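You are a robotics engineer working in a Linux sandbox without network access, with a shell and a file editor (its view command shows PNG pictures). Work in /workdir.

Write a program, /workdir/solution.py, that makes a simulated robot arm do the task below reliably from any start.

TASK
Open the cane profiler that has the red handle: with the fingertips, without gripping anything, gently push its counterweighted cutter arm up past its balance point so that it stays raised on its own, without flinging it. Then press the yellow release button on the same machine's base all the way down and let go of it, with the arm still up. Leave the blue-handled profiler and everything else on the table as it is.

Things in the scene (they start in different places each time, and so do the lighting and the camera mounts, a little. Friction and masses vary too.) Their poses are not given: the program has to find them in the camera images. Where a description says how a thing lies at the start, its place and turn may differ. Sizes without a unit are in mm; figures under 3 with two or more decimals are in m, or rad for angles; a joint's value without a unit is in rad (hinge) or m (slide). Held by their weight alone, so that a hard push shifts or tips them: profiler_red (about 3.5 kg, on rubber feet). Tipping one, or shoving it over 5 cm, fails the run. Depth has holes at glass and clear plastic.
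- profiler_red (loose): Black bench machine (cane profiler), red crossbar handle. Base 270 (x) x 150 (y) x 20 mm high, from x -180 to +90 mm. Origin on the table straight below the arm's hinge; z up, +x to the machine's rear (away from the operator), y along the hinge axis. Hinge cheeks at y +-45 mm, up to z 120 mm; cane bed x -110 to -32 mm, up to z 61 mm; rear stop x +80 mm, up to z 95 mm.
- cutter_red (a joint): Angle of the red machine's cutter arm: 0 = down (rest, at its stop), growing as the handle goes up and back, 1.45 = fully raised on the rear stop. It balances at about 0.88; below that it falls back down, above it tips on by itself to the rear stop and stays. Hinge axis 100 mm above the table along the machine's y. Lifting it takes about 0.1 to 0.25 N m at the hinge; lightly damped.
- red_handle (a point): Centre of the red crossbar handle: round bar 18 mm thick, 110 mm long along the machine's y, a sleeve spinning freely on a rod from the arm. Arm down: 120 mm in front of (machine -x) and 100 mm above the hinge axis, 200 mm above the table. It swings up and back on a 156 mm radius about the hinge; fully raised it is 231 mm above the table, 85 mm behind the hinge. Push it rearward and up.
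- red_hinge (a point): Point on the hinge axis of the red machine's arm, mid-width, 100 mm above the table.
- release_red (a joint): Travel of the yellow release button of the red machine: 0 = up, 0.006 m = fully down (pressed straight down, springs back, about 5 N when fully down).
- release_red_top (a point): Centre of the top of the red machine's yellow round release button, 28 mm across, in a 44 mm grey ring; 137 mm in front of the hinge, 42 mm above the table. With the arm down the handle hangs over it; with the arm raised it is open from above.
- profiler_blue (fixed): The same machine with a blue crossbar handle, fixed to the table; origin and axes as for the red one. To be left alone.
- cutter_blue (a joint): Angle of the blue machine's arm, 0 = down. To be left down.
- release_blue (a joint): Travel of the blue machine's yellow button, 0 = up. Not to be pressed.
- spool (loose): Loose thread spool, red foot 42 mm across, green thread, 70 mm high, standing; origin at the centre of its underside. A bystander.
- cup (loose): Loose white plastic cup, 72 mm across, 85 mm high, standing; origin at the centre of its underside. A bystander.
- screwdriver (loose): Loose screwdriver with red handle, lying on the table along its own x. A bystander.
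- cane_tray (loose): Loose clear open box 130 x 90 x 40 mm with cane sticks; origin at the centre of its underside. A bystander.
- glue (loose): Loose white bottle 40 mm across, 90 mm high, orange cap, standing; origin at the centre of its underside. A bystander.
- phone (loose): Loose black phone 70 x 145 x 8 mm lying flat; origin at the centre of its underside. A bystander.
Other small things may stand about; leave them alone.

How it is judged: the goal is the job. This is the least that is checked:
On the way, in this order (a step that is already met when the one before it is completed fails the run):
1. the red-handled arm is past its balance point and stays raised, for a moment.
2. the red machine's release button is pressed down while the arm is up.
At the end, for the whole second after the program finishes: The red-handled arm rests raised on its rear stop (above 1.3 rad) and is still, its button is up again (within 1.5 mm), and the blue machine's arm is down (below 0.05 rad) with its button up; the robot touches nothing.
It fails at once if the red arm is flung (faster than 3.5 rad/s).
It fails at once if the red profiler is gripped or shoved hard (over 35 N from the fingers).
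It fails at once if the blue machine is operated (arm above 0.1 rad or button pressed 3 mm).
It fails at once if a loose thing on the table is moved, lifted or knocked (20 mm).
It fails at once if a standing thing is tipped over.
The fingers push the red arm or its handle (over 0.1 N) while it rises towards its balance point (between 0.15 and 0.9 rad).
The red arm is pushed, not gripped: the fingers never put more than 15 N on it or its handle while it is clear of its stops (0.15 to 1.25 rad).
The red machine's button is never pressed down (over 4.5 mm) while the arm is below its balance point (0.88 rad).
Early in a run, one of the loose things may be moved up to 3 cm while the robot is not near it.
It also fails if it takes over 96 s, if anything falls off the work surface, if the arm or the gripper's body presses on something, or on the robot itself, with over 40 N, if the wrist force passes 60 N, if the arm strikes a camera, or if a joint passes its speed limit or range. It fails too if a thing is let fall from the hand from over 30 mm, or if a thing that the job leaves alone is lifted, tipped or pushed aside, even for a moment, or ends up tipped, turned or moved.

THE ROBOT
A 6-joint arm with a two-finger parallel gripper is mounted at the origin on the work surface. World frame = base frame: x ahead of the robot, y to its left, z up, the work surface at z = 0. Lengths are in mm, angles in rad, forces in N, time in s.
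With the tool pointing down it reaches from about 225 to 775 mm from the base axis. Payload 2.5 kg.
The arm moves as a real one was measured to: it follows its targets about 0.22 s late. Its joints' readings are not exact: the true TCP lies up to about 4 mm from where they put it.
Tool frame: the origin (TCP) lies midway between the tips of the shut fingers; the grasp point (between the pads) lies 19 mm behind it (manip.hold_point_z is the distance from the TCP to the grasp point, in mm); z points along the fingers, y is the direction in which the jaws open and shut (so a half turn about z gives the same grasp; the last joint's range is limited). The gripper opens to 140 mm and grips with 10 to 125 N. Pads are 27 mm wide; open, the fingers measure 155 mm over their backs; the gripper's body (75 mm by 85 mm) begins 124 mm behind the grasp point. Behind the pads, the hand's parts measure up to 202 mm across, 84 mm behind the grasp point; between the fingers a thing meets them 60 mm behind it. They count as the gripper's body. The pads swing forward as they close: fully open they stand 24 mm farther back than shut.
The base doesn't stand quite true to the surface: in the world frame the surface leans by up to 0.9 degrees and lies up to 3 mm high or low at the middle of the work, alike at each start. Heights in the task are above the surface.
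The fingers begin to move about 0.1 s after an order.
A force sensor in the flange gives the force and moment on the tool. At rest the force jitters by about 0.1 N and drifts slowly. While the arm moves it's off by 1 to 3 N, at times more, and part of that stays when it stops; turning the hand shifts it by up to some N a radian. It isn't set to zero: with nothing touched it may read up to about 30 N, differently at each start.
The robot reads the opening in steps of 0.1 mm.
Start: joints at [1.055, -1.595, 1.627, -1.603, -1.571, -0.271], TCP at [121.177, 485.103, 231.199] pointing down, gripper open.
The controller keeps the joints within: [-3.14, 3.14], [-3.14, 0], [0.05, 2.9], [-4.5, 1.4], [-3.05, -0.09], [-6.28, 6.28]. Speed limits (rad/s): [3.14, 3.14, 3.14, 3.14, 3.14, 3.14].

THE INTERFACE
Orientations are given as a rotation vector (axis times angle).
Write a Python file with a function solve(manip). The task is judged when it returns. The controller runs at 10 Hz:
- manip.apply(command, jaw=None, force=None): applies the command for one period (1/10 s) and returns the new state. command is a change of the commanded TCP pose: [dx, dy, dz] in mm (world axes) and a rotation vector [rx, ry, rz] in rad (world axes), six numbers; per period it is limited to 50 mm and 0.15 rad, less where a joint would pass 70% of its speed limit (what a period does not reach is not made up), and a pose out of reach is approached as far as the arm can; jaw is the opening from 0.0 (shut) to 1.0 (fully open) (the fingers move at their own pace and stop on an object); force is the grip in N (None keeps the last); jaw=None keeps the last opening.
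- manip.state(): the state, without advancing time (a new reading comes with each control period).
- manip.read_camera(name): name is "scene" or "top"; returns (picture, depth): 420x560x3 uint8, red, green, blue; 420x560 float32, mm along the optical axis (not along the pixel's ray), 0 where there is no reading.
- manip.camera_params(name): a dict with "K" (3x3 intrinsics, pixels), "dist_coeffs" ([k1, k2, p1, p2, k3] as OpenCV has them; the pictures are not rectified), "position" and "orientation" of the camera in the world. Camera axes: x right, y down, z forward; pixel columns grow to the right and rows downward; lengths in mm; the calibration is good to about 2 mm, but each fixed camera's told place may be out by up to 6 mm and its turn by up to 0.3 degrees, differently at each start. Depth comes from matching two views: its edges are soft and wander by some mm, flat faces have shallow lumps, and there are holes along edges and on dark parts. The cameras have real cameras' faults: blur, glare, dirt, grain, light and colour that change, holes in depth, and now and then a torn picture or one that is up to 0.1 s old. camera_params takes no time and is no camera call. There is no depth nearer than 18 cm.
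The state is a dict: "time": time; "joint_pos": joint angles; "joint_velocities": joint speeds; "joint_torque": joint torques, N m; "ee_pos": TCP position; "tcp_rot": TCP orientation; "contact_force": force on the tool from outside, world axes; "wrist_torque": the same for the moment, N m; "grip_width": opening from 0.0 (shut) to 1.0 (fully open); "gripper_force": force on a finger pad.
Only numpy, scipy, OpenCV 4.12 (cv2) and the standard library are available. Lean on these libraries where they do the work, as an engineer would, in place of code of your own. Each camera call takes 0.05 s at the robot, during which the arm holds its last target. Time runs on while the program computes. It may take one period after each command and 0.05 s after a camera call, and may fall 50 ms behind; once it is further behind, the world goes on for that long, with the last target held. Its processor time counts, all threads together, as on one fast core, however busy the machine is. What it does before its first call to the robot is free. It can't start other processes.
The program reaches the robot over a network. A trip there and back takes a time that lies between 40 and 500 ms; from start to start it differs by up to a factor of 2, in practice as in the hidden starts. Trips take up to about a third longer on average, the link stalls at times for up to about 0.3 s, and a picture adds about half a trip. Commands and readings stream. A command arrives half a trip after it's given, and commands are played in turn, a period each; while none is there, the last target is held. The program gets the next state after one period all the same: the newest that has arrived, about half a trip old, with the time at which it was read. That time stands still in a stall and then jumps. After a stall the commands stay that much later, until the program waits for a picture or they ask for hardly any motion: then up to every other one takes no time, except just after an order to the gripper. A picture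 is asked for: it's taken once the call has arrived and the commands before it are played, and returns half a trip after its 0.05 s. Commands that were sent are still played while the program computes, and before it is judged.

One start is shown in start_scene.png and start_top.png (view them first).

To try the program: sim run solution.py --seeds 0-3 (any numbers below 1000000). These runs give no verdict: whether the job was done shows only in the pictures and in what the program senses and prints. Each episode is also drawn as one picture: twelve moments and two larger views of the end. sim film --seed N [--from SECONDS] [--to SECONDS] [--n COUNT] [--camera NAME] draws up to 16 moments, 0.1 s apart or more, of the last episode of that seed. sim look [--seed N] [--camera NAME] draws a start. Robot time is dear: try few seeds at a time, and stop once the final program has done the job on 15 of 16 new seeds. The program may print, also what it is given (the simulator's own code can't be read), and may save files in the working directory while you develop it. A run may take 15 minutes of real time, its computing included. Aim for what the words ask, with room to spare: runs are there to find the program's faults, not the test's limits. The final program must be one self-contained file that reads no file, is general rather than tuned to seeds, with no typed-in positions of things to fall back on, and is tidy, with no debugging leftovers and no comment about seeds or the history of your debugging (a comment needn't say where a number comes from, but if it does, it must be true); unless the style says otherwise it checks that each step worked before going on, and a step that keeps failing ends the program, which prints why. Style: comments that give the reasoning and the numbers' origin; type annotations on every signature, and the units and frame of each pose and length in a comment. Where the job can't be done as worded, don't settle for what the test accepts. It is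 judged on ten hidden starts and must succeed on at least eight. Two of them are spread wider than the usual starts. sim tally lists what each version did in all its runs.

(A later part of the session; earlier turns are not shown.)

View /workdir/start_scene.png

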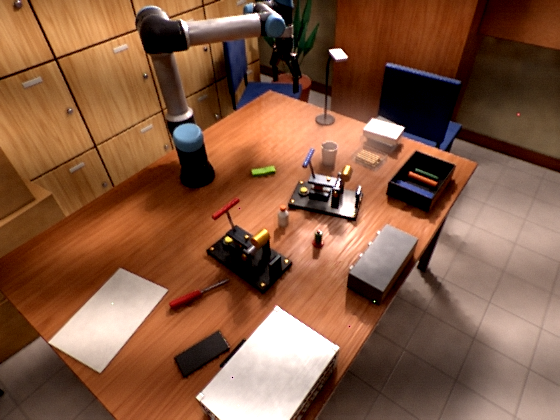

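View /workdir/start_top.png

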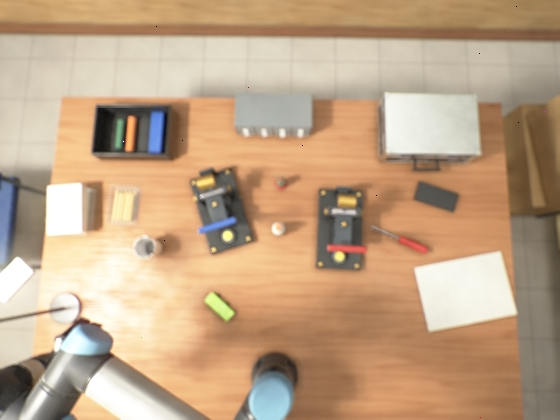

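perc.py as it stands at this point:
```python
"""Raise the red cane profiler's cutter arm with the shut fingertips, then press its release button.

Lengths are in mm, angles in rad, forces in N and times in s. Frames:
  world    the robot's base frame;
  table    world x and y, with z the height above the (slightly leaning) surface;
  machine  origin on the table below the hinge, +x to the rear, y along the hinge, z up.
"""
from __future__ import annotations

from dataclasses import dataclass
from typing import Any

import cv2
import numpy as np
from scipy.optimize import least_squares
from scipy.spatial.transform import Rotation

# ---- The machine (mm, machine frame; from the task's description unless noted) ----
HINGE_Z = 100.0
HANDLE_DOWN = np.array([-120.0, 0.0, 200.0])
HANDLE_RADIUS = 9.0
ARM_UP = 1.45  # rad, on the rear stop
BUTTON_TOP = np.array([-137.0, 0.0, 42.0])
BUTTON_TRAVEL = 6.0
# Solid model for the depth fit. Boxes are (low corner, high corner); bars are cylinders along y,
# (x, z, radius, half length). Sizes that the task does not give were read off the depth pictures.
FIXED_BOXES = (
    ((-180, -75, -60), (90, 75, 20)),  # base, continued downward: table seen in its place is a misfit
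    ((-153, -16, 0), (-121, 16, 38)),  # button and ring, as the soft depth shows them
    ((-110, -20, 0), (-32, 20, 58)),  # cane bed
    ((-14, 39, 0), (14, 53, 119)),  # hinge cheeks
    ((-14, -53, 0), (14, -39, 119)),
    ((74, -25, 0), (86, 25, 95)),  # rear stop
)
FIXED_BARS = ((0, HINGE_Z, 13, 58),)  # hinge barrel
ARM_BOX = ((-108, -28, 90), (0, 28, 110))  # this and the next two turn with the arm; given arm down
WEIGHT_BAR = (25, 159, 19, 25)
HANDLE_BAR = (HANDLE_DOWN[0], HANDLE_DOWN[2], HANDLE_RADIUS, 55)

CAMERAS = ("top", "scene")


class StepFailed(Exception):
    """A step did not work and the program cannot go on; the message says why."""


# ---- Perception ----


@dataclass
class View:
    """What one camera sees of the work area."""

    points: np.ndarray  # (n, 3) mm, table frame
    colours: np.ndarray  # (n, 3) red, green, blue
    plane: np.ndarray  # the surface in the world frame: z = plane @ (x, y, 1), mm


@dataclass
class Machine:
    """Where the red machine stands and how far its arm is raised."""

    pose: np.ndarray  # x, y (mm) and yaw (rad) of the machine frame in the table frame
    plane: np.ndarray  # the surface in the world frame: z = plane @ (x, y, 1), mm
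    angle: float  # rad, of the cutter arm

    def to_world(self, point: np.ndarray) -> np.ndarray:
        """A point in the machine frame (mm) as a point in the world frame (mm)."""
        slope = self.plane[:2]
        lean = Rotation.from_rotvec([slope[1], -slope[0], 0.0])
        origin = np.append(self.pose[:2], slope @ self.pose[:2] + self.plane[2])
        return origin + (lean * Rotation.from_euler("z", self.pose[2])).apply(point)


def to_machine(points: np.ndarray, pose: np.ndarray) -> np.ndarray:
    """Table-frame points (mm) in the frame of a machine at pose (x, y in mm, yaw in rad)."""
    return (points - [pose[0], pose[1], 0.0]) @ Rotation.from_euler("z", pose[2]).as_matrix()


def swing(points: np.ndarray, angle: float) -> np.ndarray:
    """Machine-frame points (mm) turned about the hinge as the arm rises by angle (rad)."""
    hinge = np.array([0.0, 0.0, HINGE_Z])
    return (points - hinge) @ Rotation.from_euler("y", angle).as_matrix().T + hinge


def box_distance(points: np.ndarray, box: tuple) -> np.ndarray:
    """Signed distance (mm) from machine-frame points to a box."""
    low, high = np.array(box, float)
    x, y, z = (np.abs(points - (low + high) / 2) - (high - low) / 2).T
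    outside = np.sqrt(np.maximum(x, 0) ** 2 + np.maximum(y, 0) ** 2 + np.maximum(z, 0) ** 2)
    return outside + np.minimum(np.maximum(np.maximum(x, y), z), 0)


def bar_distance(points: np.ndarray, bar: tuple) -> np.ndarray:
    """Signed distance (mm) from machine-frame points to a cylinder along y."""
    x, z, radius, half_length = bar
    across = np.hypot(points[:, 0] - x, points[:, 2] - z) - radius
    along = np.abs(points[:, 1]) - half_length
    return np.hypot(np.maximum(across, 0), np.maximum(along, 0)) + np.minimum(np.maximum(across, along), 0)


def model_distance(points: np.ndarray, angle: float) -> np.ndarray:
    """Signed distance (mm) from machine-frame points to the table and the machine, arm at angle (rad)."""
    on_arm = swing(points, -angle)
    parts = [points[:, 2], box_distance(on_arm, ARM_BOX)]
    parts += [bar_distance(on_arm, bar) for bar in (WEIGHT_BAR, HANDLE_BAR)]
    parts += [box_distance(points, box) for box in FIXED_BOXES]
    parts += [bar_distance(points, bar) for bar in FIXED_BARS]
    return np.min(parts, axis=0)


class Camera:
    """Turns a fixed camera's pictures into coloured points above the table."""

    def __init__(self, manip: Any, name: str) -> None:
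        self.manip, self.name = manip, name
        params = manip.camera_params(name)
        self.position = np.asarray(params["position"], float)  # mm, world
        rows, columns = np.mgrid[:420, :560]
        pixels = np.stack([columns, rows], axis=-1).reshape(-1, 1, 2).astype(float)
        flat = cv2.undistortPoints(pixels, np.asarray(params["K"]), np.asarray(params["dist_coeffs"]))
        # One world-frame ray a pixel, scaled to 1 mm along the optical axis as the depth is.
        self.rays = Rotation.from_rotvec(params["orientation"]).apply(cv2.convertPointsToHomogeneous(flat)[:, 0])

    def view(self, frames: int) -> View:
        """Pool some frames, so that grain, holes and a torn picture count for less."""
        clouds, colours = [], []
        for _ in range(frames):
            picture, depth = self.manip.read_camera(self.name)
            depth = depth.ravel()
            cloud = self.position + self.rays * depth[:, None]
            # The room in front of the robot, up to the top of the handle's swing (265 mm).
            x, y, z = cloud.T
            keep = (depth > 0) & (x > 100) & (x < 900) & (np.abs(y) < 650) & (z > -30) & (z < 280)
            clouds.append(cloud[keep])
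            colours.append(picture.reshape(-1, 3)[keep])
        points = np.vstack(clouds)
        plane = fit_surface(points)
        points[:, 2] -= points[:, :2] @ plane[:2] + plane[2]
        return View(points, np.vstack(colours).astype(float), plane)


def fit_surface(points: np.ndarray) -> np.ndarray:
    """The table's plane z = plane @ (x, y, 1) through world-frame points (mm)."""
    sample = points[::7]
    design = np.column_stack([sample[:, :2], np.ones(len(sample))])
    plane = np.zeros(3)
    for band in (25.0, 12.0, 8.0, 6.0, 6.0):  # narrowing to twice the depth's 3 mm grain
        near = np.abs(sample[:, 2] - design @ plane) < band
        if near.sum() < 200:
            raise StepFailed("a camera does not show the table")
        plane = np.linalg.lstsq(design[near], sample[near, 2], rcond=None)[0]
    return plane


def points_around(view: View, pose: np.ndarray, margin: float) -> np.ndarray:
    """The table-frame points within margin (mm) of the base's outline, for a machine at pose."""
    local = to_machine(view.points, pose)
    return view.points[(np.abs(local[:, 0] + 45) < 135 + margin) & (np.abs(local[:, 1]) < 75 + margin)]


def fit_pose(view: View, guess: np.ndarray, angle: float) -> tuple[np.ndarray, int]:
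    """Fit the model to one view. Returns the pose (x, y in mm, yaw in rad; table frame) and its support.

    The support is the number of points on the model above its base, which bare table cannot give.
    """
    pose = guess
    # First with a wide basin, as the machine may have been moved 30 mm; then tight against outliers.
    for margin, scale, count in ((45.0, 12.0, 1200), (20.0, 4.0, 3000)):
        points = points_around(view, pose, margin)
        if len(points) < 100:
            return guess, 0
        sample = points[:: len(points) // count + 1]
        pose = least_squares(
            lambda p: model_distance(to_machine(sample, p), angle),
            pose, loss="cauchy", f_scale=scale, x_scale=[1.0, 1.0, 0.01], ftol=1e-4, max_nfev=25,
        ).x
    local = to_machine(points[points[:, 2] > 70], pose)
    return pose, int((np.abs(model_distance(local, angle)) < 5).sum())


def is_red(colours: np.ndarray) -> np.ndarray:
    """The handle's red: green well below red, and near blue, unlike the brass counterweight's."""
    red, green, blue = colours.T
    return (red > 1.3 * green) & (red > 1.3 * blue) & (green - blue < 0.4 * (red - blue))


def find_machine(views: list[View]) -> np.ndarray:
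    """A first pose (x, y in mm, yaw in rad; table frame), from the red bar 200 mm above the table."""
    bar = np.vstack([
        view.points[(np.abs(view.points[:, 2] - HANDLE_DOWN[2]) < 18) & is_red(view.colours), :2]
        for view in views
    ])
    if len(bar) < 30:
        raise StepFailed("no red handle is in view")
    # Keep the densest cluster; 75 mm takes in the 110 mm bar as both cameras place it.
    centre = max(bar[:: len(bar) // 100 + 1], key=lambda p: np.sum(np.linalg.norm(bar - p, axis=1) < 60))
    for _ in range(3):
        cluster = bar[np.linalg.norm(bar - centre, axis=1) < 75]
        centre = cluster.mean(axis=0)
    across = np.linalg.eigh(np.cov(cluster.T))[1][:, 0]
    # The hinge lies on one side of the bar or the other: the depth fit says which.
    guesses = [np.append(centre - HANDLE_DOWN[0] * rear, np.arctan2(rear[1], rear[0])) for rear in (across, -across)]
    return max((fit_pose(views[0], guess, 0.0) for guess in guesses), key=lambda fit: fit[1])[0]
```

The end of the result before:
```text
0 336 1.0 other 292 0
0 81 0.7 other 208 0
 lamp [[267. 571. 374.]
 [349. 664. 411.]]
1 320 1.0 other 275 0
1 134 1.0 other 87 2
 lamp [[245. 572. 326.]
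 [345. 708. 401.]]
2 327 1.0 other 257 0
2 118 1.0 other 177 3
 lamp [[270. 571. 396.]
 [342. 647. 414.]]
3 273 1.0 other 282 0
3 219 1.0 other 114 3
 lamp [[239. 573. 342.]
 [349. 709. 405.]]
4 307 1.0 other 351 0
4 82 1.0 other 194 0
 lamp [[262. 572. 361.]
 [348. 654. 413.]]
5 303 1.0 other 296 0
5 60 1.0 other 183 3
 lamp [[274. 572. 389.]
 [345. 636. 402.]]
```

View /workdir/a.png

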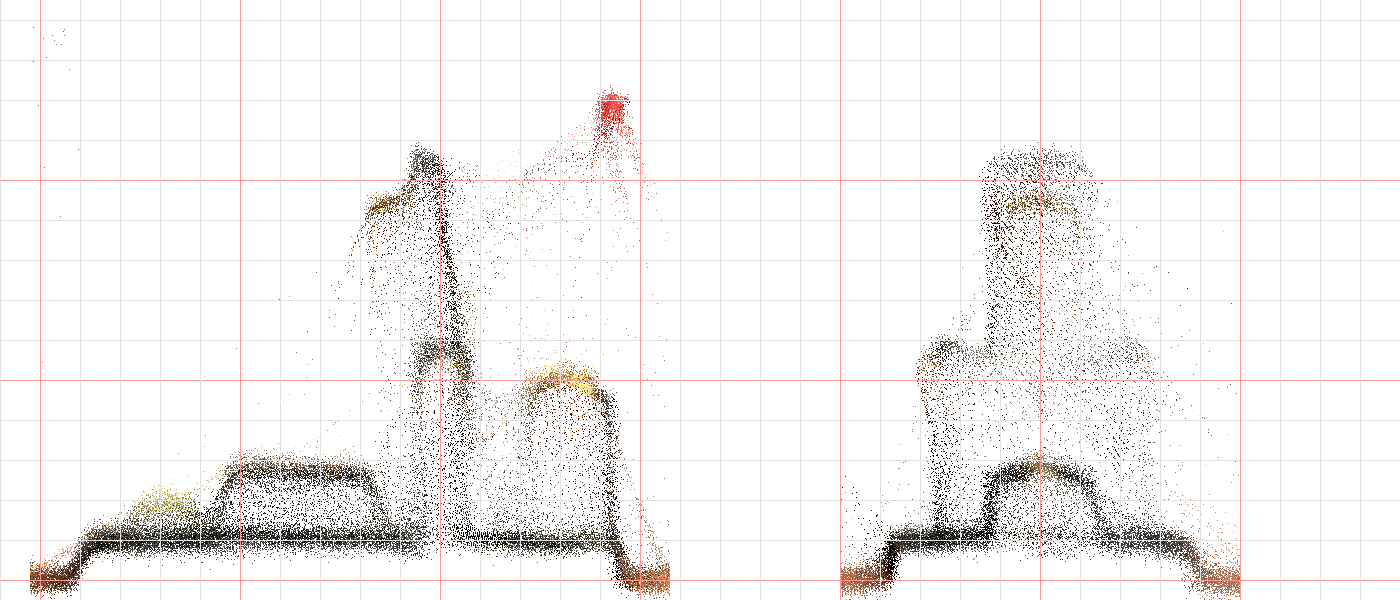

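```bash
cd /workdir; cat > build.py <<'EOF'
s=open('perc.py').read()
s=s.replace('''ARM_UP = 1.45  # rad, on the rear stop
''','''ARM_UP = 1.45  # rad, on the rear stop
ARM_RAISED = 1.3  # rad, the least that counts as resting there
''')
s=s.replace('''CAMERAS = ("top", "scene")
''','''# ---- Looking ----
CAMERAS = ("top", "scene")
LOOK_TRIES = 3
MIN_SUPPORT = 300  # points; a clear view of the machine gives 700 to 2000

# ---- Moving (mm, mm/s) ----
PERIOD = 0.1  # s, of the controller
TRAVEL_Z = 310.0  # world; 45 above the top of the handle's swing
TRAVEL_SPEED = 220.0
APPROACH_SPEED = 90.0
TURN_SPEED = 0.8  # rad/s
BUMP_FORCE = 10.0  # N; above the 2.5 N push plus the sensor's 3 N error in motion, below the 15 N allowed

# ---- Pushing the handle (mm, machine frame) ----
PAD_HALF_WIDTH = 13.5
PUSH_LEAN = 0.26  # rad; the fingers' edge then pushes a little upward too, and the robot reaches farther
PUSH_SIDE = 34.0  # between the rod, which would rise into the fingers, and the bar's end at 55
PUSH_OVERLAP = 16.0  # tips this far past the bar's axis: enough for height errors, yet clear of the arm's plate
PUSH_RUN_UP = 30.0  # gap to the handle while coming down
PUSH_END = 1.08  # rad; 30 mm of arc beyond the balance point at 0.88, for position errors and hinge friction
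PUSH_SPEED = 28.0  # mm/s; about 0.2 rad/s at the hinge, against the 3.5 rad/s that count as flung

# ---- Pressing the button (mm, N) ----
PRESS_AIM = BUTTON_TOP - [4.0, 0.0, 0.0]  # machine frame; leaves 17 mm between the pads and the cane bed
HEIGHT_DOUBT = 12.0  # cameras and joint readings together may misjudge the button's height by this much
PAD_TOUCH = 0.3  # on a pad: it reads 0 when free and 0.7 as soon as it meets the preloaded button
STOP_FORCE = 9.0  # at the wrist; well over the spring's 5 N, so the button is on its stop

STEP_TRIES = 2  # for the push and for the press; more would not fit into the 96 s
''')
s+='''

def measure_angle(views: list[View], pose: np.ndarray) -> float:
    """The arm's angle (rad), from the red points on the handle's arc of a machine at pose (table frame)."""
    hinge = np.array([0.0, 0.0, HINGE_Z])
    rest_x, _, rest_z = HANDLE_DOWN - hinge
    red = np.vstack([view.points[is_red(view.colours)] for view in views])
    x, y, z = (to_machine(red, pose) - hinge).T
    on_arc = (np.abs(np.hypot(x, z) - np.hypot(rest_x, rest_z)) < 16) & (np.abs(y) < 60) & (z > 80)
    if on_arc.sum() < 30:
        raise StepFailed("the fitted machine shows no red handle")
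    return float(np.median(np.arctan2(z, -x)[on_arc]) - np.arctan2(rest_z, -rest_x))


def fit_machine(views: list[View], guess: np.ndarray) -> Machine:
    """Fit the machine in each view from a guessed pose (x, y in mm, yaw in rad; table frame)."""
    # The arm can rest only on one of its two stops; keep whichever explains more points.
    fits = max(
        ([fit_pose(view, guess, angle) for view in views] for angle in (0.0, ARM_UP)),
        key=lambda option: sum(support for _, support in option),
    )
    best = max(fits, key=lambda fit: fit[1])[0]
    # Each camera's calibration is out by its own several mm, so their mean is the best estimate. A view
    # that is mostly hidden, or lands farther from the better one than calibration explains, is dropped.
    poses = [
        pose for pose, support in fits
        if support >= MIN_SUPPORT and np.linalg.norm(pose[:2] - best[:2]) < 25 and abs(pose[2] - best[2]) < 0.12
    ]
    if not poses:
        raise StepFailed("the depth pictures do not match the machine's shape")
    pose = np.mean(poses, axis=0)
    return Machine(pose, np.mean([view.plane for view in views], axis=0), measure_angle(views, pose))


def locate(cameras: list[Camera], previous: Machine | None) -> Machine:
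    """Measure the red machine afresh, starting from the previous measurement if there is one."""
    reason = ""
    for _ in range(LOOK_TRIES):
        try:
            views = [camera.view(frames=2) for camera in cameras]
            machine = fit_machine(views, find_machine(views) if previous is None else previous.pose)
        except StepFailed as problem:
            reason = str(problem)
            continue
        # Looks repeat to about 2 mm. If the machine was moved, that may have been between two
        # frames of this look, so take another.
        if previous is None or np.linalg.norm(machine.pose[:2] - previous.pose[:2]) < 8:
            return machine
        previous, reason = machine, "it is in a different place at each look"
    raise StepFailed(f"could not locate the red machine: {reason}")


# ---- Motion ----


class Robot:
    """Streams TCP motions, keeping count of the commanded pose (mm, world frame)."""

    def __init__(self, manip: Any) -> None:
        self.manip = manip
        self.state = manip.state()
        self.position = np.array(self.state["ee_pos"], float)
        self.rotation = Rotation.from_rotvec(self.state["tcp_rot"])

    def step(self, position: np.ndarray, rotation: Rotation) -> None:
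        """Command a pose (mm, world frame) for one period, the fingers shut with the least grip."""
        command = np.append(position - self.position, (rotation * self.rotation.inv()).as_rotvec())
        self.state = self.manip.apply(command, jaw=0.0, force=10.0)
        self.position, self.rotation = np.array(position, float), rotation

    def hold(self, seconds: float) -> np.ndarray:
        """Keep the target that long by the readings' clock. Returns the force at the end (N, world frame)."""
        until = self.state["time"] + seconds
        forces = []
        while self.state["time"] < until:
            self.step(self.position, self.rotation)
            forces.append(self.state["contact_force"])
        return np.mean(forces[-3:], axis=0)

    def settle(self) -> None:
        """Wait until the readings, which come late, show the robot at rest on its target."""
        for _ in range(40):
            self.step(self.position, self.rotation)
            there = np.linalg.norm(self.state["ee_pos"] - self.position) < 1.0
            if there and np.abs(self.state["joint_velocities"]).max() < 0.01:
                return
        raise StepFailed("the robot does not reach its target")

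    def follow(
        self, path: np.ndarray, speed: float, rotation: Rotation | None = None, guarded: bool = False
    ) -> bool:
        """Move through the path's points (mm, world frame) at up to speed (mm/s), turning to rotation.

        A guarded move stops and returns False if the force changes by more than BUMP_FORCE.
        """
        corners = np.vstack([self.position, path])
        along = np.append(0.0, np.cumsum(np.linalg.norm(np.diff(corners, axis=0), axis=1)))
        start = self.rotation
        turn = np.zeros(3) if rotation is None else (rotation * start.inv()).as_rotvec()
        periods = int(np.ceil(max(along[-1] / speed, np.linalg.norm(turn) / TURN_SPEED, PERIOD) / PERIOD))
        shares = np.cumsum(np.convolve(np.ones(periods), np.ones(5))) / (5 * periods)  # eased over 0.5 s
        free = np.array(self.state["contact_force"])
        for share in shares:
            position = np.array([np.interp(share * along[-1], along, axis) for axis in corners.T])
            self.step(position, Rotation.from_rotvec(share * turn) * start)
            if guarded and np.linalg.norm(self.state["contact_force"] - free) > BUMP_FORCE:
                return False
        return True

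    def travel(self, goal: np.ndarray, rotation: Rotation) -> None:
        """Rise to travel height and go to above goal (mm, world frame), turning to rotation."""
        self.follow(np.append(self.position[:2], TRAVEL_Z), TRAVEL_SPEED)
        # Swing about the base at the smaller of the two radii: a straight line could pass too near
        # the base, and a wider arc too near tall things at the table's edge.
        ends = np.array([self.position[:2], goal[:2]])
        radius = np.linalg.norm(ends, axis=1).min()
        bearings = np.linspace(*np.arctan2(ends[:, 1], ends[:, 0]), 20)
        path = np.vstack([radius * np.column_stack([np.cos(bearings), np.sin(bearings)]), goal[:2]])
        self.follow(np.column_stack([path, np.full(len(path), TRAVEL_Z)]), TRAVEL_SPEED, rotation)
        self.settle()

    def height(self) -> float:
        """The TCP's z (mm, world frame) as last read."""
        return float(self.state["ee_pos"][2])

    def touching(self) -> bool:
        """Whether the pads feel something; unlike the wrist's, their reading has no offset."""
        return self.state["gripper_force"] > PAD_TOUCH


# ---- The job ----


def tool_rotation(machine: Machine, lean: float) -> Rotation:
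    """Fingers down, jaws along the hinge, tips leaning to the machine's rear by lean (rad); world frame."""
    return Rotation.from_euler("ZYX", [machine.pose[2], -lean, np.pi])


def push_point(angle: float, gap: float = 0.0) -> np.ndarray:
    """The TCP (mm, machine frame) with the fingers' edge gap (mm) in front of the handle at angle (rad)."""
    edge_normal = np.array([np.cos(PUSH_LEAN), 0.0, np.sin(PUSH_LEAN)])
    along_fingers = np.array([np.sin(PUSH_LEAN), 0.0, -np.cos(PUSH_LEAN)])
    contact = swing(HANDLE_DOWN, angle) + [-gap, PUSH_SIDE, 0.0] - HANDLE_RADIUS * edge_normal
    return contact - PAD_HALF_WIDTH * edge_normal + PUSH_OVERLAP * along_fingers


def step_back_and_look(robot: Robot, cameras: list[Camera], machine: Machine) -> Machine:
    """Measure the machine again from above its front, where the hand hides little of it."""
    robot.travel(machine.to_world(push_point(0.0, PUSH_RUN_UP)), tool_rotation(machine, PUSH_LEAN))
    return locate(cameras, machine)


def push_handle(robot: Robot, machine: Machine) -> None:
    """From above the machine's front, push the handle along its arc to beyond the balance point."""
    run_up = machine.to_world(push_point(0.0, PUSH_RUN_UP))
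    descent = np.array([np.append(run_up[:2], TRAVEL_Z), run_up])
    if not robot.follow(descent, APPROACH_SPEED, tool_rotation(machine, PUSH_LEAN), guarded=True):
        print("The fingers met something on the way down to the handle.")
        return
    robot.settle()
    arc = machine.to_world(np.array([push_point(angle) for angle in np.linspace(0.0, PUSH_END, 23)]))
    if robot.follow(arc, PUSH_SPEED, guarded=True):
        robot.hold(1.5)  # the arm takes about 1 s to tip onto its rear stop
        return
    print("The push met too much resistance.")
    # Go back the same way, so that the arm is lowered rather than dropped.
    passed = arc[: np.argmin(np.linalg.norm(arc - robot.position, axis=1))]
    robot.follow(np.vstack([passed[::-1], run_up]), 2 * PUSH_SPEED)


def press_to_stop(robot: Robot, lowest: float) -> float | None:
    """Feel down to a hard stop, no lower than z = lowest (mm, world frame).

    Returns how far (mm) the fingers sank after they first touched, or None if they met no stop.
    """
    free = robot.hold(0.3)[2]
    untouched = robot.height()
    deadline = robot.state["time"] + 25.0
    while robot.state["contact_force"][2] - free < STOP_FORCE:
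        if robot.position[2] < lowest or robot.state["time"] > deadline:
            return None
        if not robot.touching():
            untouched = robot.height()
        # On a stop the force was measured to grow by 14 N for each mm commanded. Keeping the target at
        # most `lead` below the last reading holds it to about 20 N, however late the readings come.
        lead, stride = (0.85, 0.15) if robot.touching() else (1.3, 0.3)
        descent = np.clip(robot.position[2] - (robot.height() - lead), 0.0, stride)
        robot.step(robot.position - [0.0, 0.0, descent], robot.rotation)
    robot.hold(1.0)
    return untouched - robot.height()


def let_go(robot: Robot) -> float:
    """Rise slowly off the button. Returns how far (mm) it followed the fingers up."""
    bottom, limit = robot.height(), robot.position[2] + 3 * BUTTON_TRAVEL
    while robot.touching() and robot.position[2] < limit:
        robot.step(robot.position + [0.0, 0.0, 0.5], robot.rotation)
    return robot.height() - bottom


def press_button(robot: Robot, machine: Machine) -> bool:
    """Press the release button and let go; True if it went all the way down and came back up."""
    aim = machine.to_world(PRESS_AIM)
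    robot.travel(aim, tool_rotation(machine, 0.0))
    if not robot.follow(aim + [0.0, 0.0, HEIGHT_DOUBT], APPROACH_SPEED, guarded=True):
        print("The fingers met something on the way down to the button.")
        return False
    robot.settle()
    down = press_to_stop(robot, aim[2] - BUTTON_TRAVEL - HEIGHT_DOUBT)
    up = let_go(robot)
    if down is None:
        print("The fingers found no stop under the button.")
        return False
    print(f"The button went down {down:.1f} mm and came up {up:.1f} mm.")
    # Only the button gives way by its full travel; the ring or the base would stop the fingers at once.
    return min(down, up) > BUTTON_TRAVEL - 1.0


def open_profiler(manip: Any) -> None:
    """Do the job, checking each step; raises StepFailed if one keeps failing."""
    cameras = [Camera(manip, name) for name in CAMERAS]
    robot = Robot(manip)
    # The machine may be moved while the robot is still far away, so look again from close by.
    machine = step_back_and_look(robot, cameras, locate(cameras, None))

    for _ in range(STEP_TRIES):
        push_handle(robot, machine)
        machine = step_back_and_look(robot, cameras, machine)
        print(f"After the push the arm stands at {machine.angle:.2f} rad.")
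        if machine.angle > ARM_RAISED:
            break
    else:
        raise StepFailed("the cutter arm does not stay raised, so the button is left alone")

    for _ in range(STEP_TRIES):
        pressed = press_button(robot, machine)
        machine = step_back_and_look(robot, cameras, machine)
        if machine.angle <= ARM_RAISED:
            raise StepFailed("the cutter arm is no longer raised")
        if pressed:
            return
    raise StepFailed("the release button did not go all the way down and come back up")


def solve(manip: Any) -> None:
    """Entry point: open the red profiler and say how it went."""
    try:
        open_profiler(manip)
    except StepFailed as problem:
        print(f"Stopped: {problem}.")
    else:
        print("Done: the arm is raised, and the button was pressed and let go.")
'''
open('solution.py','w').write(s)
EOF
python3 build.py
cat >> wrap.py <<'E'

_fm=fit_machine
def fit_machine(views,guess):
    m=_fm(views,guess); print('    pose',np.round(m.pose,2).tolist(),'ang %.2f'%m.angle); return m
E
cat solution.py wrap.py > dev.py; sim run dev.py --seeds 2-5
```

```text
seed 2: ran (49.83 s, 0.65 s of it while the program computed)
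  peaks (forces smoothed over 0.04 s; joint_speed as a share of its limit): {'wrist_N': 15.94, 'joint_speed': 0.18}
  printed:
        pose [584.83, 299.47, 0.01] ang 0.03
        pose [584.58, 300.24, 0.01] ang 0.03
        pose [585.53, 299.79, 0.0] ang 1.45
    After the push the arm stands at 1.45 rad.
    The button went down 6.5 mm and came up 6.6 mm.
        pose [586.02, 299.87, 0.0] ang 1.45
    Done: the arm is raised, and the button was pressed and let go.
    tag 355080 end 48.4417
seed 3: ran (51.31 s, 0.68 s of it while the program computed)
  peaks (forces smoothed over 0.04 s; joint_speed as a share of its limit): {'wrist_N': 19.38, 'joint_speed': 0.22}
  printed:
        pose [517.09, -135.76, 0.28] ang 0.01
        pose [516.11, -135.88, 0.27] ang 0.01
        pose [517.44, -135.35, 0.27] ang 1.45
    After the push the arm stands at 1.45 rad.
    The button went down 6.6 mm and came up 6.6 mm.
        pose [516.97, -135.22, 0.28] ang 1.45
    Done: the arm is raised, and the button was pressed and let go.
    tag 368117 end 49.9083
seed 4: ran (46.61 s, 0.7 s of it while the program computed)
  peaks (forces smoothed over 0.04 s; joint_speed as a share of its limit): {'wrist_N': 16.83, 'joint_speed': 0.18}
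  printed:
        pose [566.93, 276.19, 0.09] ang 0.02
        pose [566.7, 276.26, 0.1] ang 0.02
        pose [567.58, 276.97, 0.09] ang 1.45
    After the push the arm stands at 1.45 rad.
    The button went down 6.5 mm and came up 6.7 mm.
        pose [567.98, 276.89, 0.09] ang 1.45
    Done: the arm is raised, and the button was pressed and let go.
    tag 344692 end 45.2333
seed 5: ran (49.83 s, 0.7 s of it while the program computed)
  peaks (forces smoothed over 0.04 s; joint_speed as a share of its limit): {'wrist_N': 17.93, 'joint_speed': 0.17}
  printed:
        pose [513.49, 318.75, 0.23] ang 0.03
        pose [513.83, 318.56, 0.23] ang 0.03
        pose [514.26, 319.02, 0.22] ang 1.45
    After the push the arm stands at 1.45 rad.
    The button went down 6.5 mm and came up 6.5 mm.
        pose [514.4, 319.25, 0.22] ang 1.45
    Done: the arm is raised, and the button was pressed and let go.
    tag 353489 end 48.4
seed 2 drawn, picture: /workdir/pics/film_12_2.png
seed 3 drawn, picture: /workdir/pics/film_12_3.png
seed 4 drawn, picture: /workdir/pics/film_12_4.png
seed 5 drawn, picture: /workdir/pics/film_12_5.png
4 run
```

```bash
cd /workdir; cat > t3.py <<'E'
import pickle,glob
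from solution import *
class M:
    def __init__(s,d):s.d=d;s.i=0
    def camera_params(s,n):return s.d[n+'_p']
    def read_camera(s,n):s.i+=1;return s.d[n][s.i%len(s.d[n])]
for f in sorted(glob.glob('data/run*.pkl')):
    d=pickle.load(open(f,'rb'));D={n+'_p':p for n,p in d['params'].items()}
    for n in CAMERAS:D[n]=[r for a,t,r in d['pics'] if a==n][2:4]
    cams=[Camera(M(D),n) for n in CAMERAS];m=locate(cams,None);w=0
    for a in np.arange(8)*np.pi/4:
        q=locate(cams,Machine(m.pose+[33*np.cos(a),33*np.sin(a),.1*np.cos(3*a)],m.plane,0));w=max(w,np.linalg.norm(q.pose-m.pose));assert q.angle<.15
    z=np.array([s['ee_pos'][2] for c,s in d['log']]);g=np.array([s['gripper_force'] for c,s in d['log']]);t=np.array([s['time'] for c,s in d['log']])
    k=(z>100)&(g>0.02);c=np.array([s['ee_pos'] for _,s in d['log']])
    L=to_machine(c[k],m.pose)
    print(f,'recovery err %.1f'%w,'pad push max %.1f press max %.1f'%(g[z>100].max(),g.max()),'contact x from %.0f to %.0f'%(L[0,0],L[-1,0]),'t %.1f'%t[k][0])
print(push_point(0),push_point(.88),push_point(PUSH_END))
E
python3 t3.py
```

View /workdir/pics/film_12_5.png

```text
data/run343608.pkl recovery err 0.5 pad push max 0.9 press max 7.5 contact x from -133 to -8 t 14.5
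data/run344692.pkl recovery err 0.4 pad push max 0.8 press max 7.6 contact x from -132 to -7 t 10.4
data/run353489.pkl recovery err 0.4 pad push max 0.7 press max 8.1 contact x from -131 to -5 t 11.9
data/run355080.pkl recovery err 0.5 pad push max 0.8 press max 7.2 contact x from -137 to -13 t 10.5
data/run360943.pkl recovery err 0.7 pad push max 0.8 press max 8.4 contact x from -134 to -11 t 12.2
data/run368117.pkl recovery err 0.7 pad push max 1.0 press max 8.9 contact x from -134 to -10 t 13.5
[-137.63048568   34.          178.75344793] [-17.01473509  34.         234.95722782] [ 14.00589131  34.         231.72122118]
```

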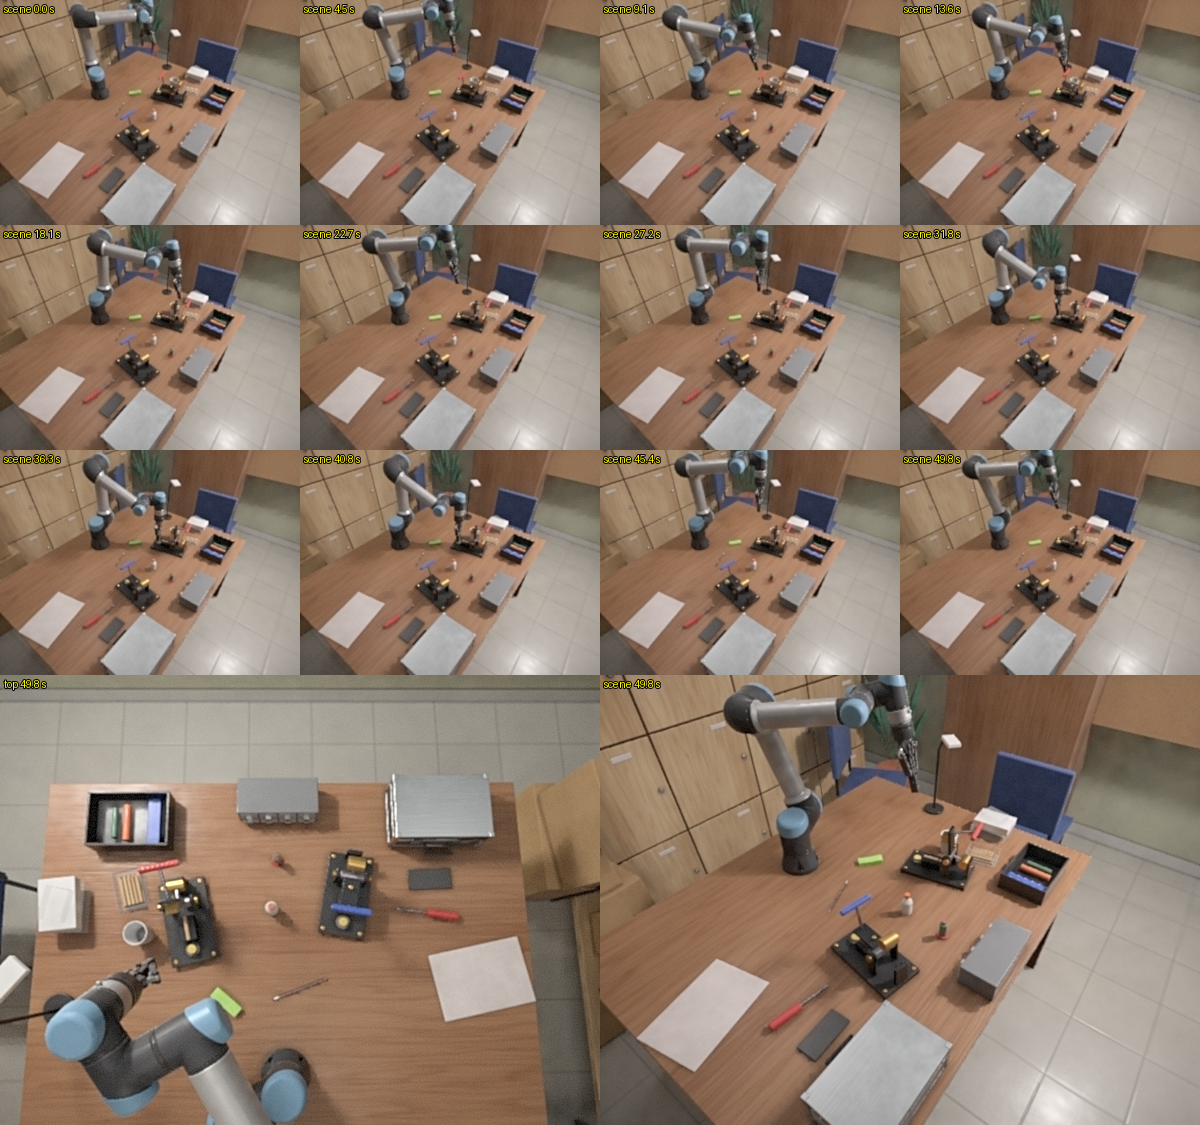

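```bash
cd /workdir; sed -i 's/gives 700 to 2000/gives roughly 700 to 2000/' solution.py; sim run solution.py --seeds 100-107
```

```text
seed 100: ran (48.98 s, 0.57 s of it while the program computed)
  peaks (forces smoothed over 0.04 s; joint_speed as a share of its limit): {'wrist_N': 17.73, 'joint_speed': 0.18}
  printed:
    After the push the arm stands at 1.43 rad.
    The button went down 6.6 mm and came up 6.5 mm.
    Done: the arm is raised, and the button was pressed and let go.
seed 101: ran (52.14 s, 0.49 s of it while the program computed)
  peaks (forces smoothed over 0.04 s; joint_speed as a share of its limit): {'wrist_N': 17.16, 'joint_speed': 0.19}
  printed:
    After the push the arm stands at 1.44 rad.
    The button went down 6.5 mm and came up 6.8 mm.
    Done: the arm is raised, and the button was pressed and let go.
seed 102: ran (50.36 s, 0.57 s of it while the program computed)
  peaks (forces smoothed over 0.04 s; joint_speed as a share of its limit): {'wrist_N': 14.22, 'joint_speed': 0.25}
  printed:
    After the push the arm stands at 1.45 rad.
    The button went down 6.5 mm and came up 6.7 mm.
    Done: the arm is raised, and the button was pressed and let go.
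seed 103: ran (45.64 s, 0.59 s of it while the program computed)
  peaks (forces smoothed over 0.04 s; joint_speed as a share of its limit): {'wrist_N': 18.85, 'joint_speed': 0.17}
  printed:
    After the push the arm stands at 1.45 rad.
    The button went down 6.5 mm and came up 6.8 mm.
    Done: the arm is raised, and the button was pressed and let go.
seed 104: ran (47.83 s, 0.68 s of it while the program computed)
  peaks (forces smoothed over 0.04 s; joint_speed as a share of its limit): {'wrist_N': 14.62, 'joint_speed': 0.24}
  printed:
    After the push the arm stands at 1.43 rad.
    The button went down 6.4 mm and came up 6.4 mm.
    Done: the arm is raised, and the button was pressed and let go.
seed 105: ran (46.94 s, 0.49 s of it while the program computed)
  peaks (forces smoothed over 0.04 s; joint_speed as a share of its limit): {'wrist_N': 17.06, 'joint_speed': 0.17}
  printed:
    After the push the arm stands at 1.44 rad.
    The button went down 6.5 mm and came up 6.8 mm.
    Done: the arm is raised, and the button was pressed and let go.
seed 106: ran (51.5 s, 0.77 s of it while the program computed)
  peaks (forces smoothed over 0.04 s; joint_speed as a share of its limit): {'wrist_N': 14.39, 'joint_speed': 0.19}
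  printed:
    After the push the arm stands at 1.45 rad.
    The button went down 6.4 mm and came up 6.8 mm.
    Done: the arm is raised, and the button was pressed and let go.
seed 107: ran (51.33 s, 0.78 s of it while the program computed)
  peaks (forces smoothed over 0.04 s; joint_speed as a share of its limit): {'wrist_N': 12.92, 'joint_speed': 0.26}
  printed:
    After the push the arm stands at 1.45 rad.
    The button went down 6.3 mm and came up 6.6 mm.
    Done: the arm is raised, and the button was pressed and let go.
seed 100 drawn, picture: /workdir/pics/film_20_100.png
seed 101 drawn, picture: /workdir/pics/film_20_101.png
seed 102 drawn, picture: /workdir/pics/film_20_102.png
seed 103 drawn, picture: /workdir/pics/film_20_103.png
seed 104 drawn, picture: /workdir/pics/film_20_104.png
seed 105 drawn, picture: /workdir/pics/film_20_105.png
seed 106 drawn, picture: /workdir/pics/film_20_106.png
seed 107 drawn, picture: /workdir/pics/film_20_107.png
8 run
```

```bash
cd /workdir; sim run solution.py --seeds 108-115 | grep -v -e printed: -e drawn; sim tally
cat > mont.py <<'E'
import cv2,glob,numpy as np
T=[]
for s in range(100,116):
    im=cv2.imread(glob.glob(f'pics/film_*_{s}.png')[0])
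    a=cv2.resize(im[50:225,40:260],(440,350),interpolation=cv2.INTER_CUBIC);b=im[775:1125,680:1120].copy();cv2.putText(b,str(s),(5,20),0,.7,(0,255,255),2);T.append(np.hstack([a,b]))
for k in(0,1):cv2.imwrite(f'm{k}.png',np.vstack([np.hstack(T[8*k+i:8*k+i+2]) for i in range(0,8,2)]))
E
python3 mont.py
```

View /workdir/m0.png

View /workdir/m1.png

```text
seed 108: ran (48.03 s, 0.67 s of it while the program computed)
  peaks (forces smoothed over 0.04 s; joint_speed as a share of its limit): {'wrist_N': 20.29, 'joint_speed': 0.18}
    After the push the arm stands at 1.45 rad.
    The button went down 6.5 mm and came up 6.7 mm.
    Done: the arm is raised, and the button was pressed and let go.
seed 109: ran (54.82 s, 0.69 s of it while the program computed)
  peaks (forces smoothed over 0.04 s; joint_speed as a share of its limit): {'wrist_N': 14.52, 'joint_speed': 0.2}
    After the push the arm stands at 1.45 rad.
    The button went down 6.4 mm and came up 6.4 mm.
    Done: the arm is raised, and the button was pressed and let go.
seed 110: ran (48.76 s, 0.84 s of it while the program computed)
  peaks (forces smoothed over 0.04 s; joint_speed as a share of its limit): {'wrist_N': 18.4, 'joint_speed': 0.21}
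    After the push the arm stands at 1.42 rad.
    The button went down 6.4 mm and came up 6.6 mm.
    Done: the arm is raised, and the button was pressed and let go.
seed 111: ran (46.14 s, 0.47 s of it while the program computed)
  peaks (forces smoothed over 0.04 s; joint_speed as a share of its limit): {'wrist_N': 17.26, 'joint_speed': 0.17}
    After the push the arm stands at 1.46 rad.
    The button went down 6.5 mm and came up 6.7 mm.
    Done: the arm is raised, and the button was pressed and let go.
seed 112: ran (50.11 s, 0.5 s of it while the program computed)
  peaks (forces smoothed over 0.04 s; joint_speed as a share of its limit): {'wrist_N': 14.33, 'joint_speed': 0.2}
    After the push the arm stands at 1.44 rad.
    The button went down 6.4 mm and came up 6.4 mm.
    Done: the arm is raised, and the button was pressed and let go.
seed 113: ran (46.61 s, 0.81 s of it while the program computed)
  peaks (forces smoothed over 0.04 s; joint_speed as a share of its limit): {'wrist_N': 16.73, 'joint_speed': 0.17}
    After the push the arm stands at 1.46 rad.
    The button went down 6.5 mm and came up 6.4 mm.
    Done: the arm is raised, and the button was pressed and let go.
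seed 114: ran (50.09 s, 0.86 s of it while the program computed)
  peaks (forces smoothed over 0.04 s; joint_speed as a share of its limit): {'wrist_N': 18.84, 'joint_speed': 0.22}
    After the push the arm stands at 1.46 rad.
    The button went down 6.6 mm and came up 6.8 mm.
    Done: the arm is raised, and the button was pressed and let go.
seed 115: ran (49.03 s, 0.73 s of it while the program computed)
  peaks (forces smoothed over 0.04 s; joint_speed as a share of its limit): {'wrist_N': 17.98, 'joint_speed': 0.2}
    After the push the arm stands at 1.44 rad.
    The button went down 6.5 mm and came up 6.5 mm.
    Done: the arm is raised, and the button was pressed and let go.
8 run
version 1, cap.py: 6 runs, on seeds 0-5; peak wrist force 0 N, highest fall 0 mm, largest shift of a thing to be left alone 0 mm
version 2, dev.py: 2 runs, on seeds 0-1; peak wrist force 18 N, highest fall 0 mm, largest shift of a thing to be left alone 0 mm
version 3, dev.py: 4 runs, on seeds 2-5; peak wrist force 19 N, highest fall 0 mm, largest shift of a thing to be left alone 0 mm
version 4, solution.py as it stands: 16 runs, on seeds 100-115; peak wrist force 20 N, highest fall 0 mm, largest shift of a thing to be left alone 0 mm
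```

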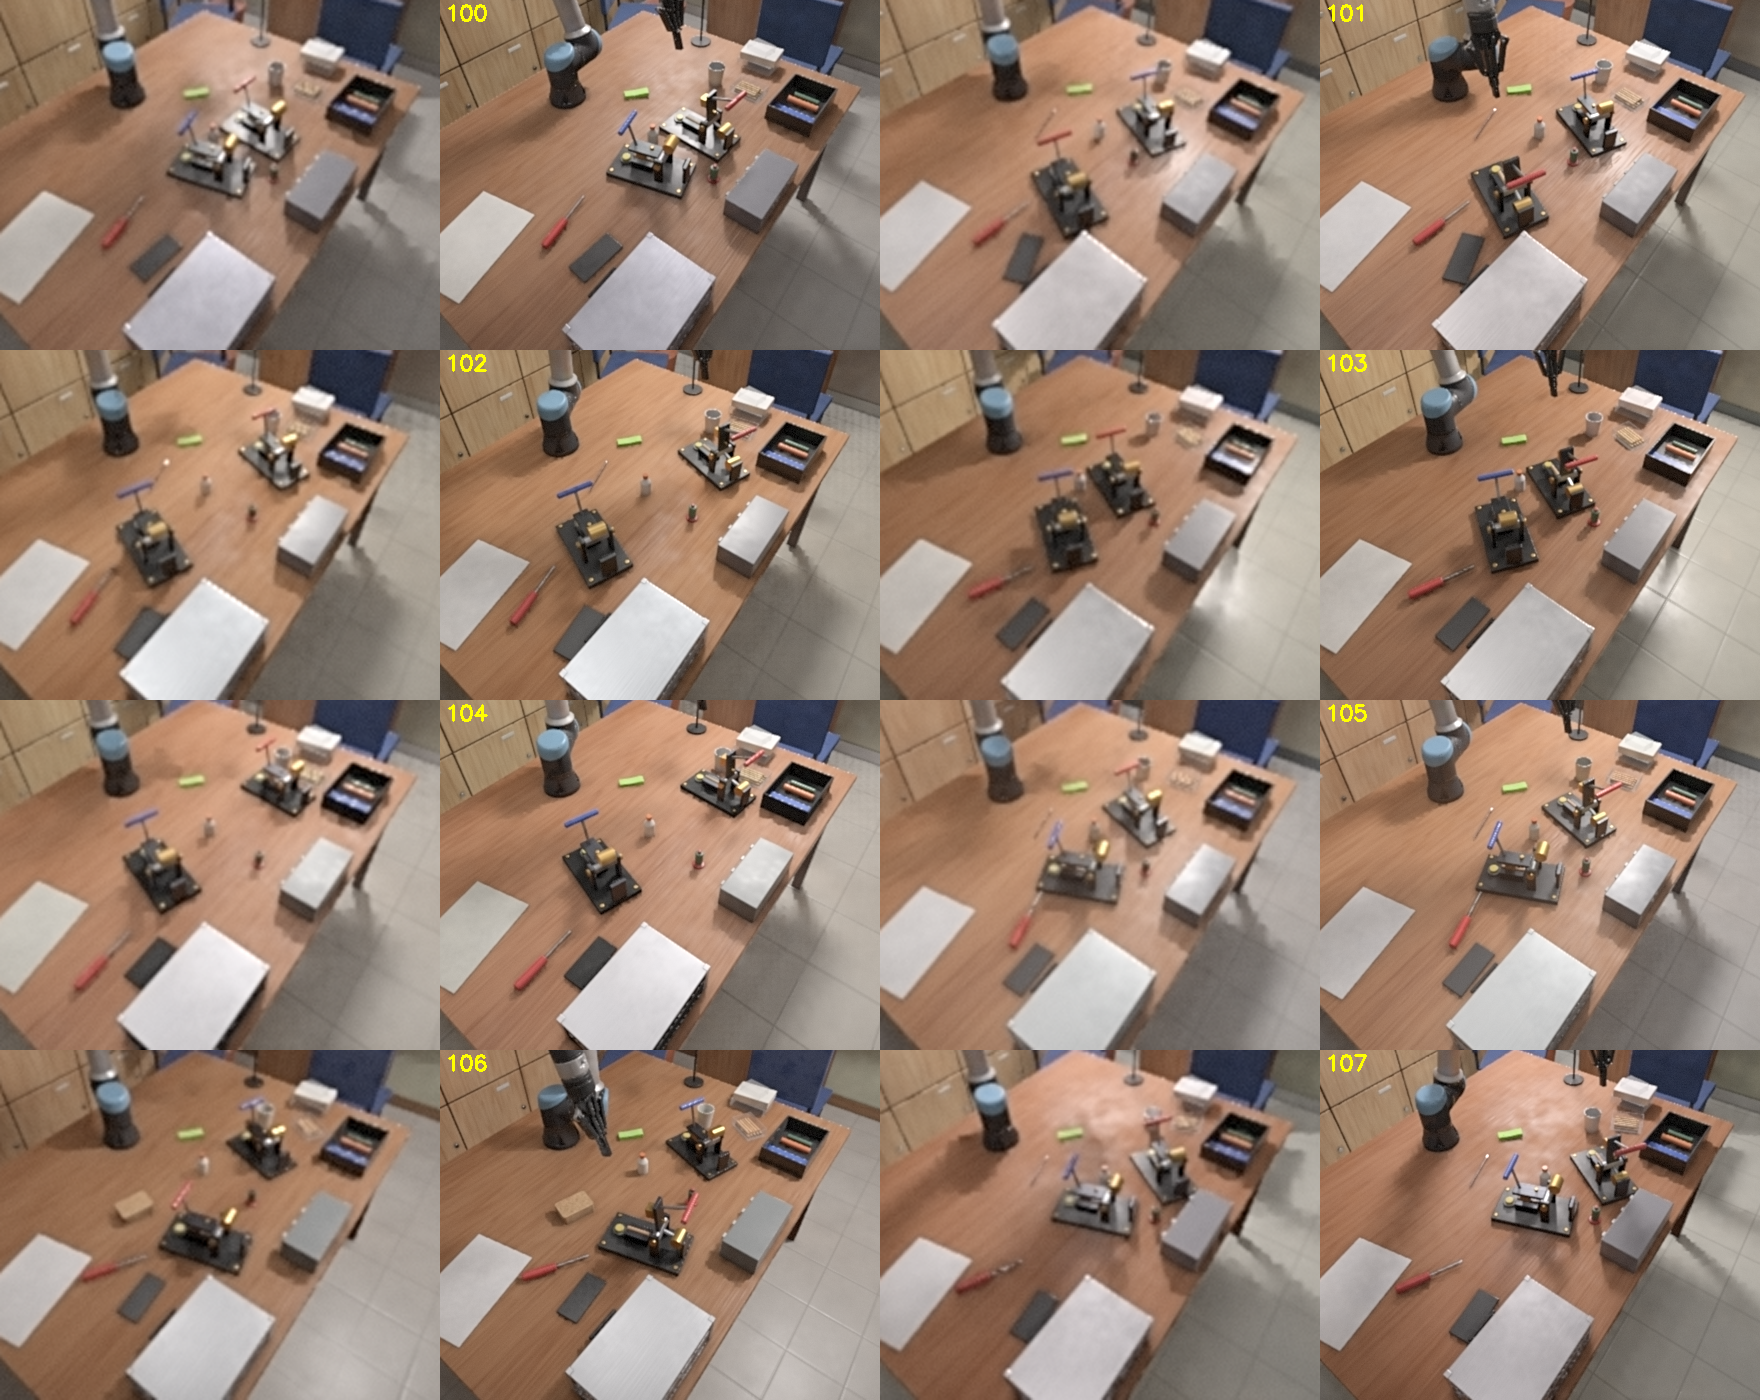

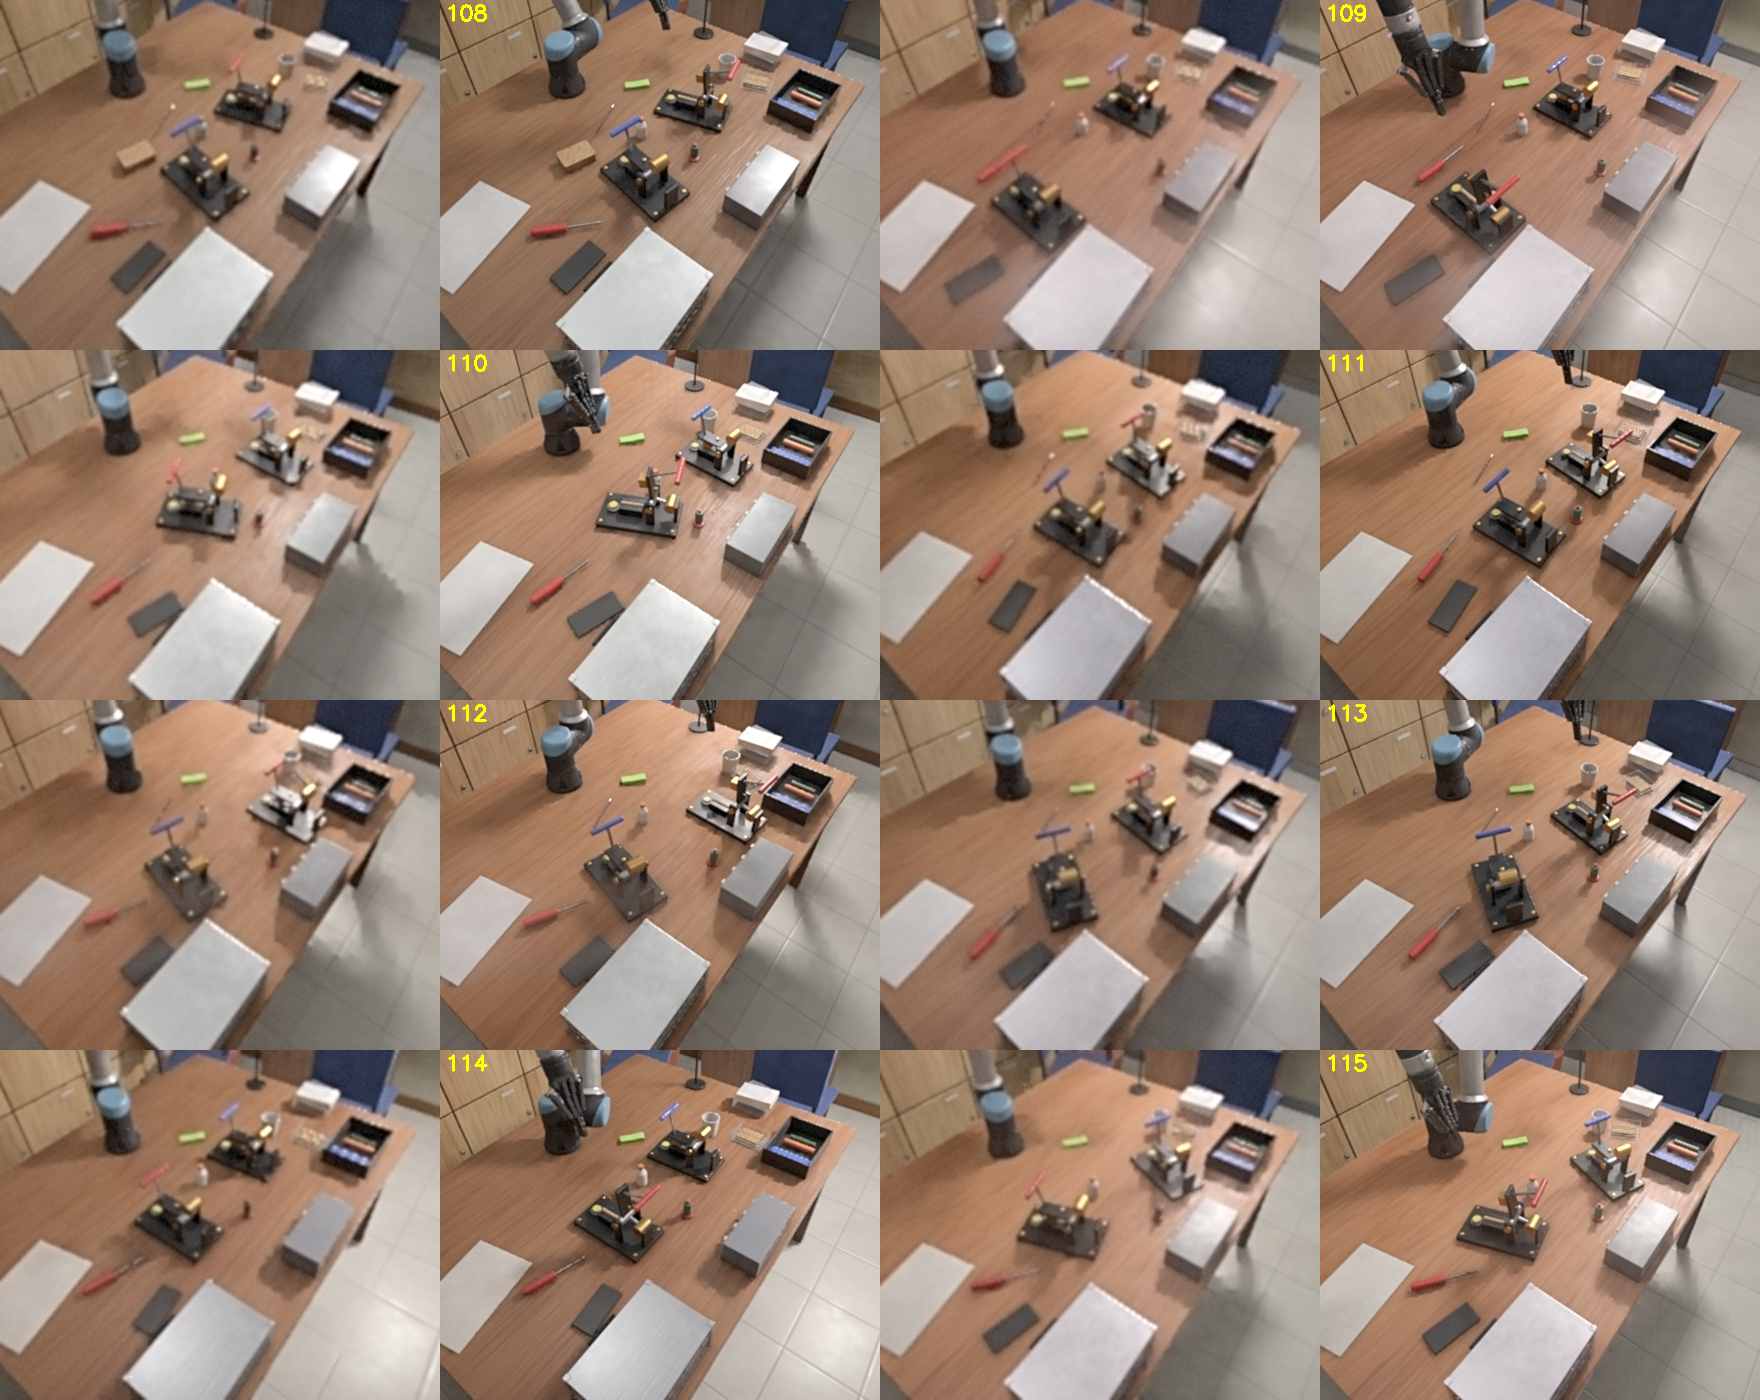

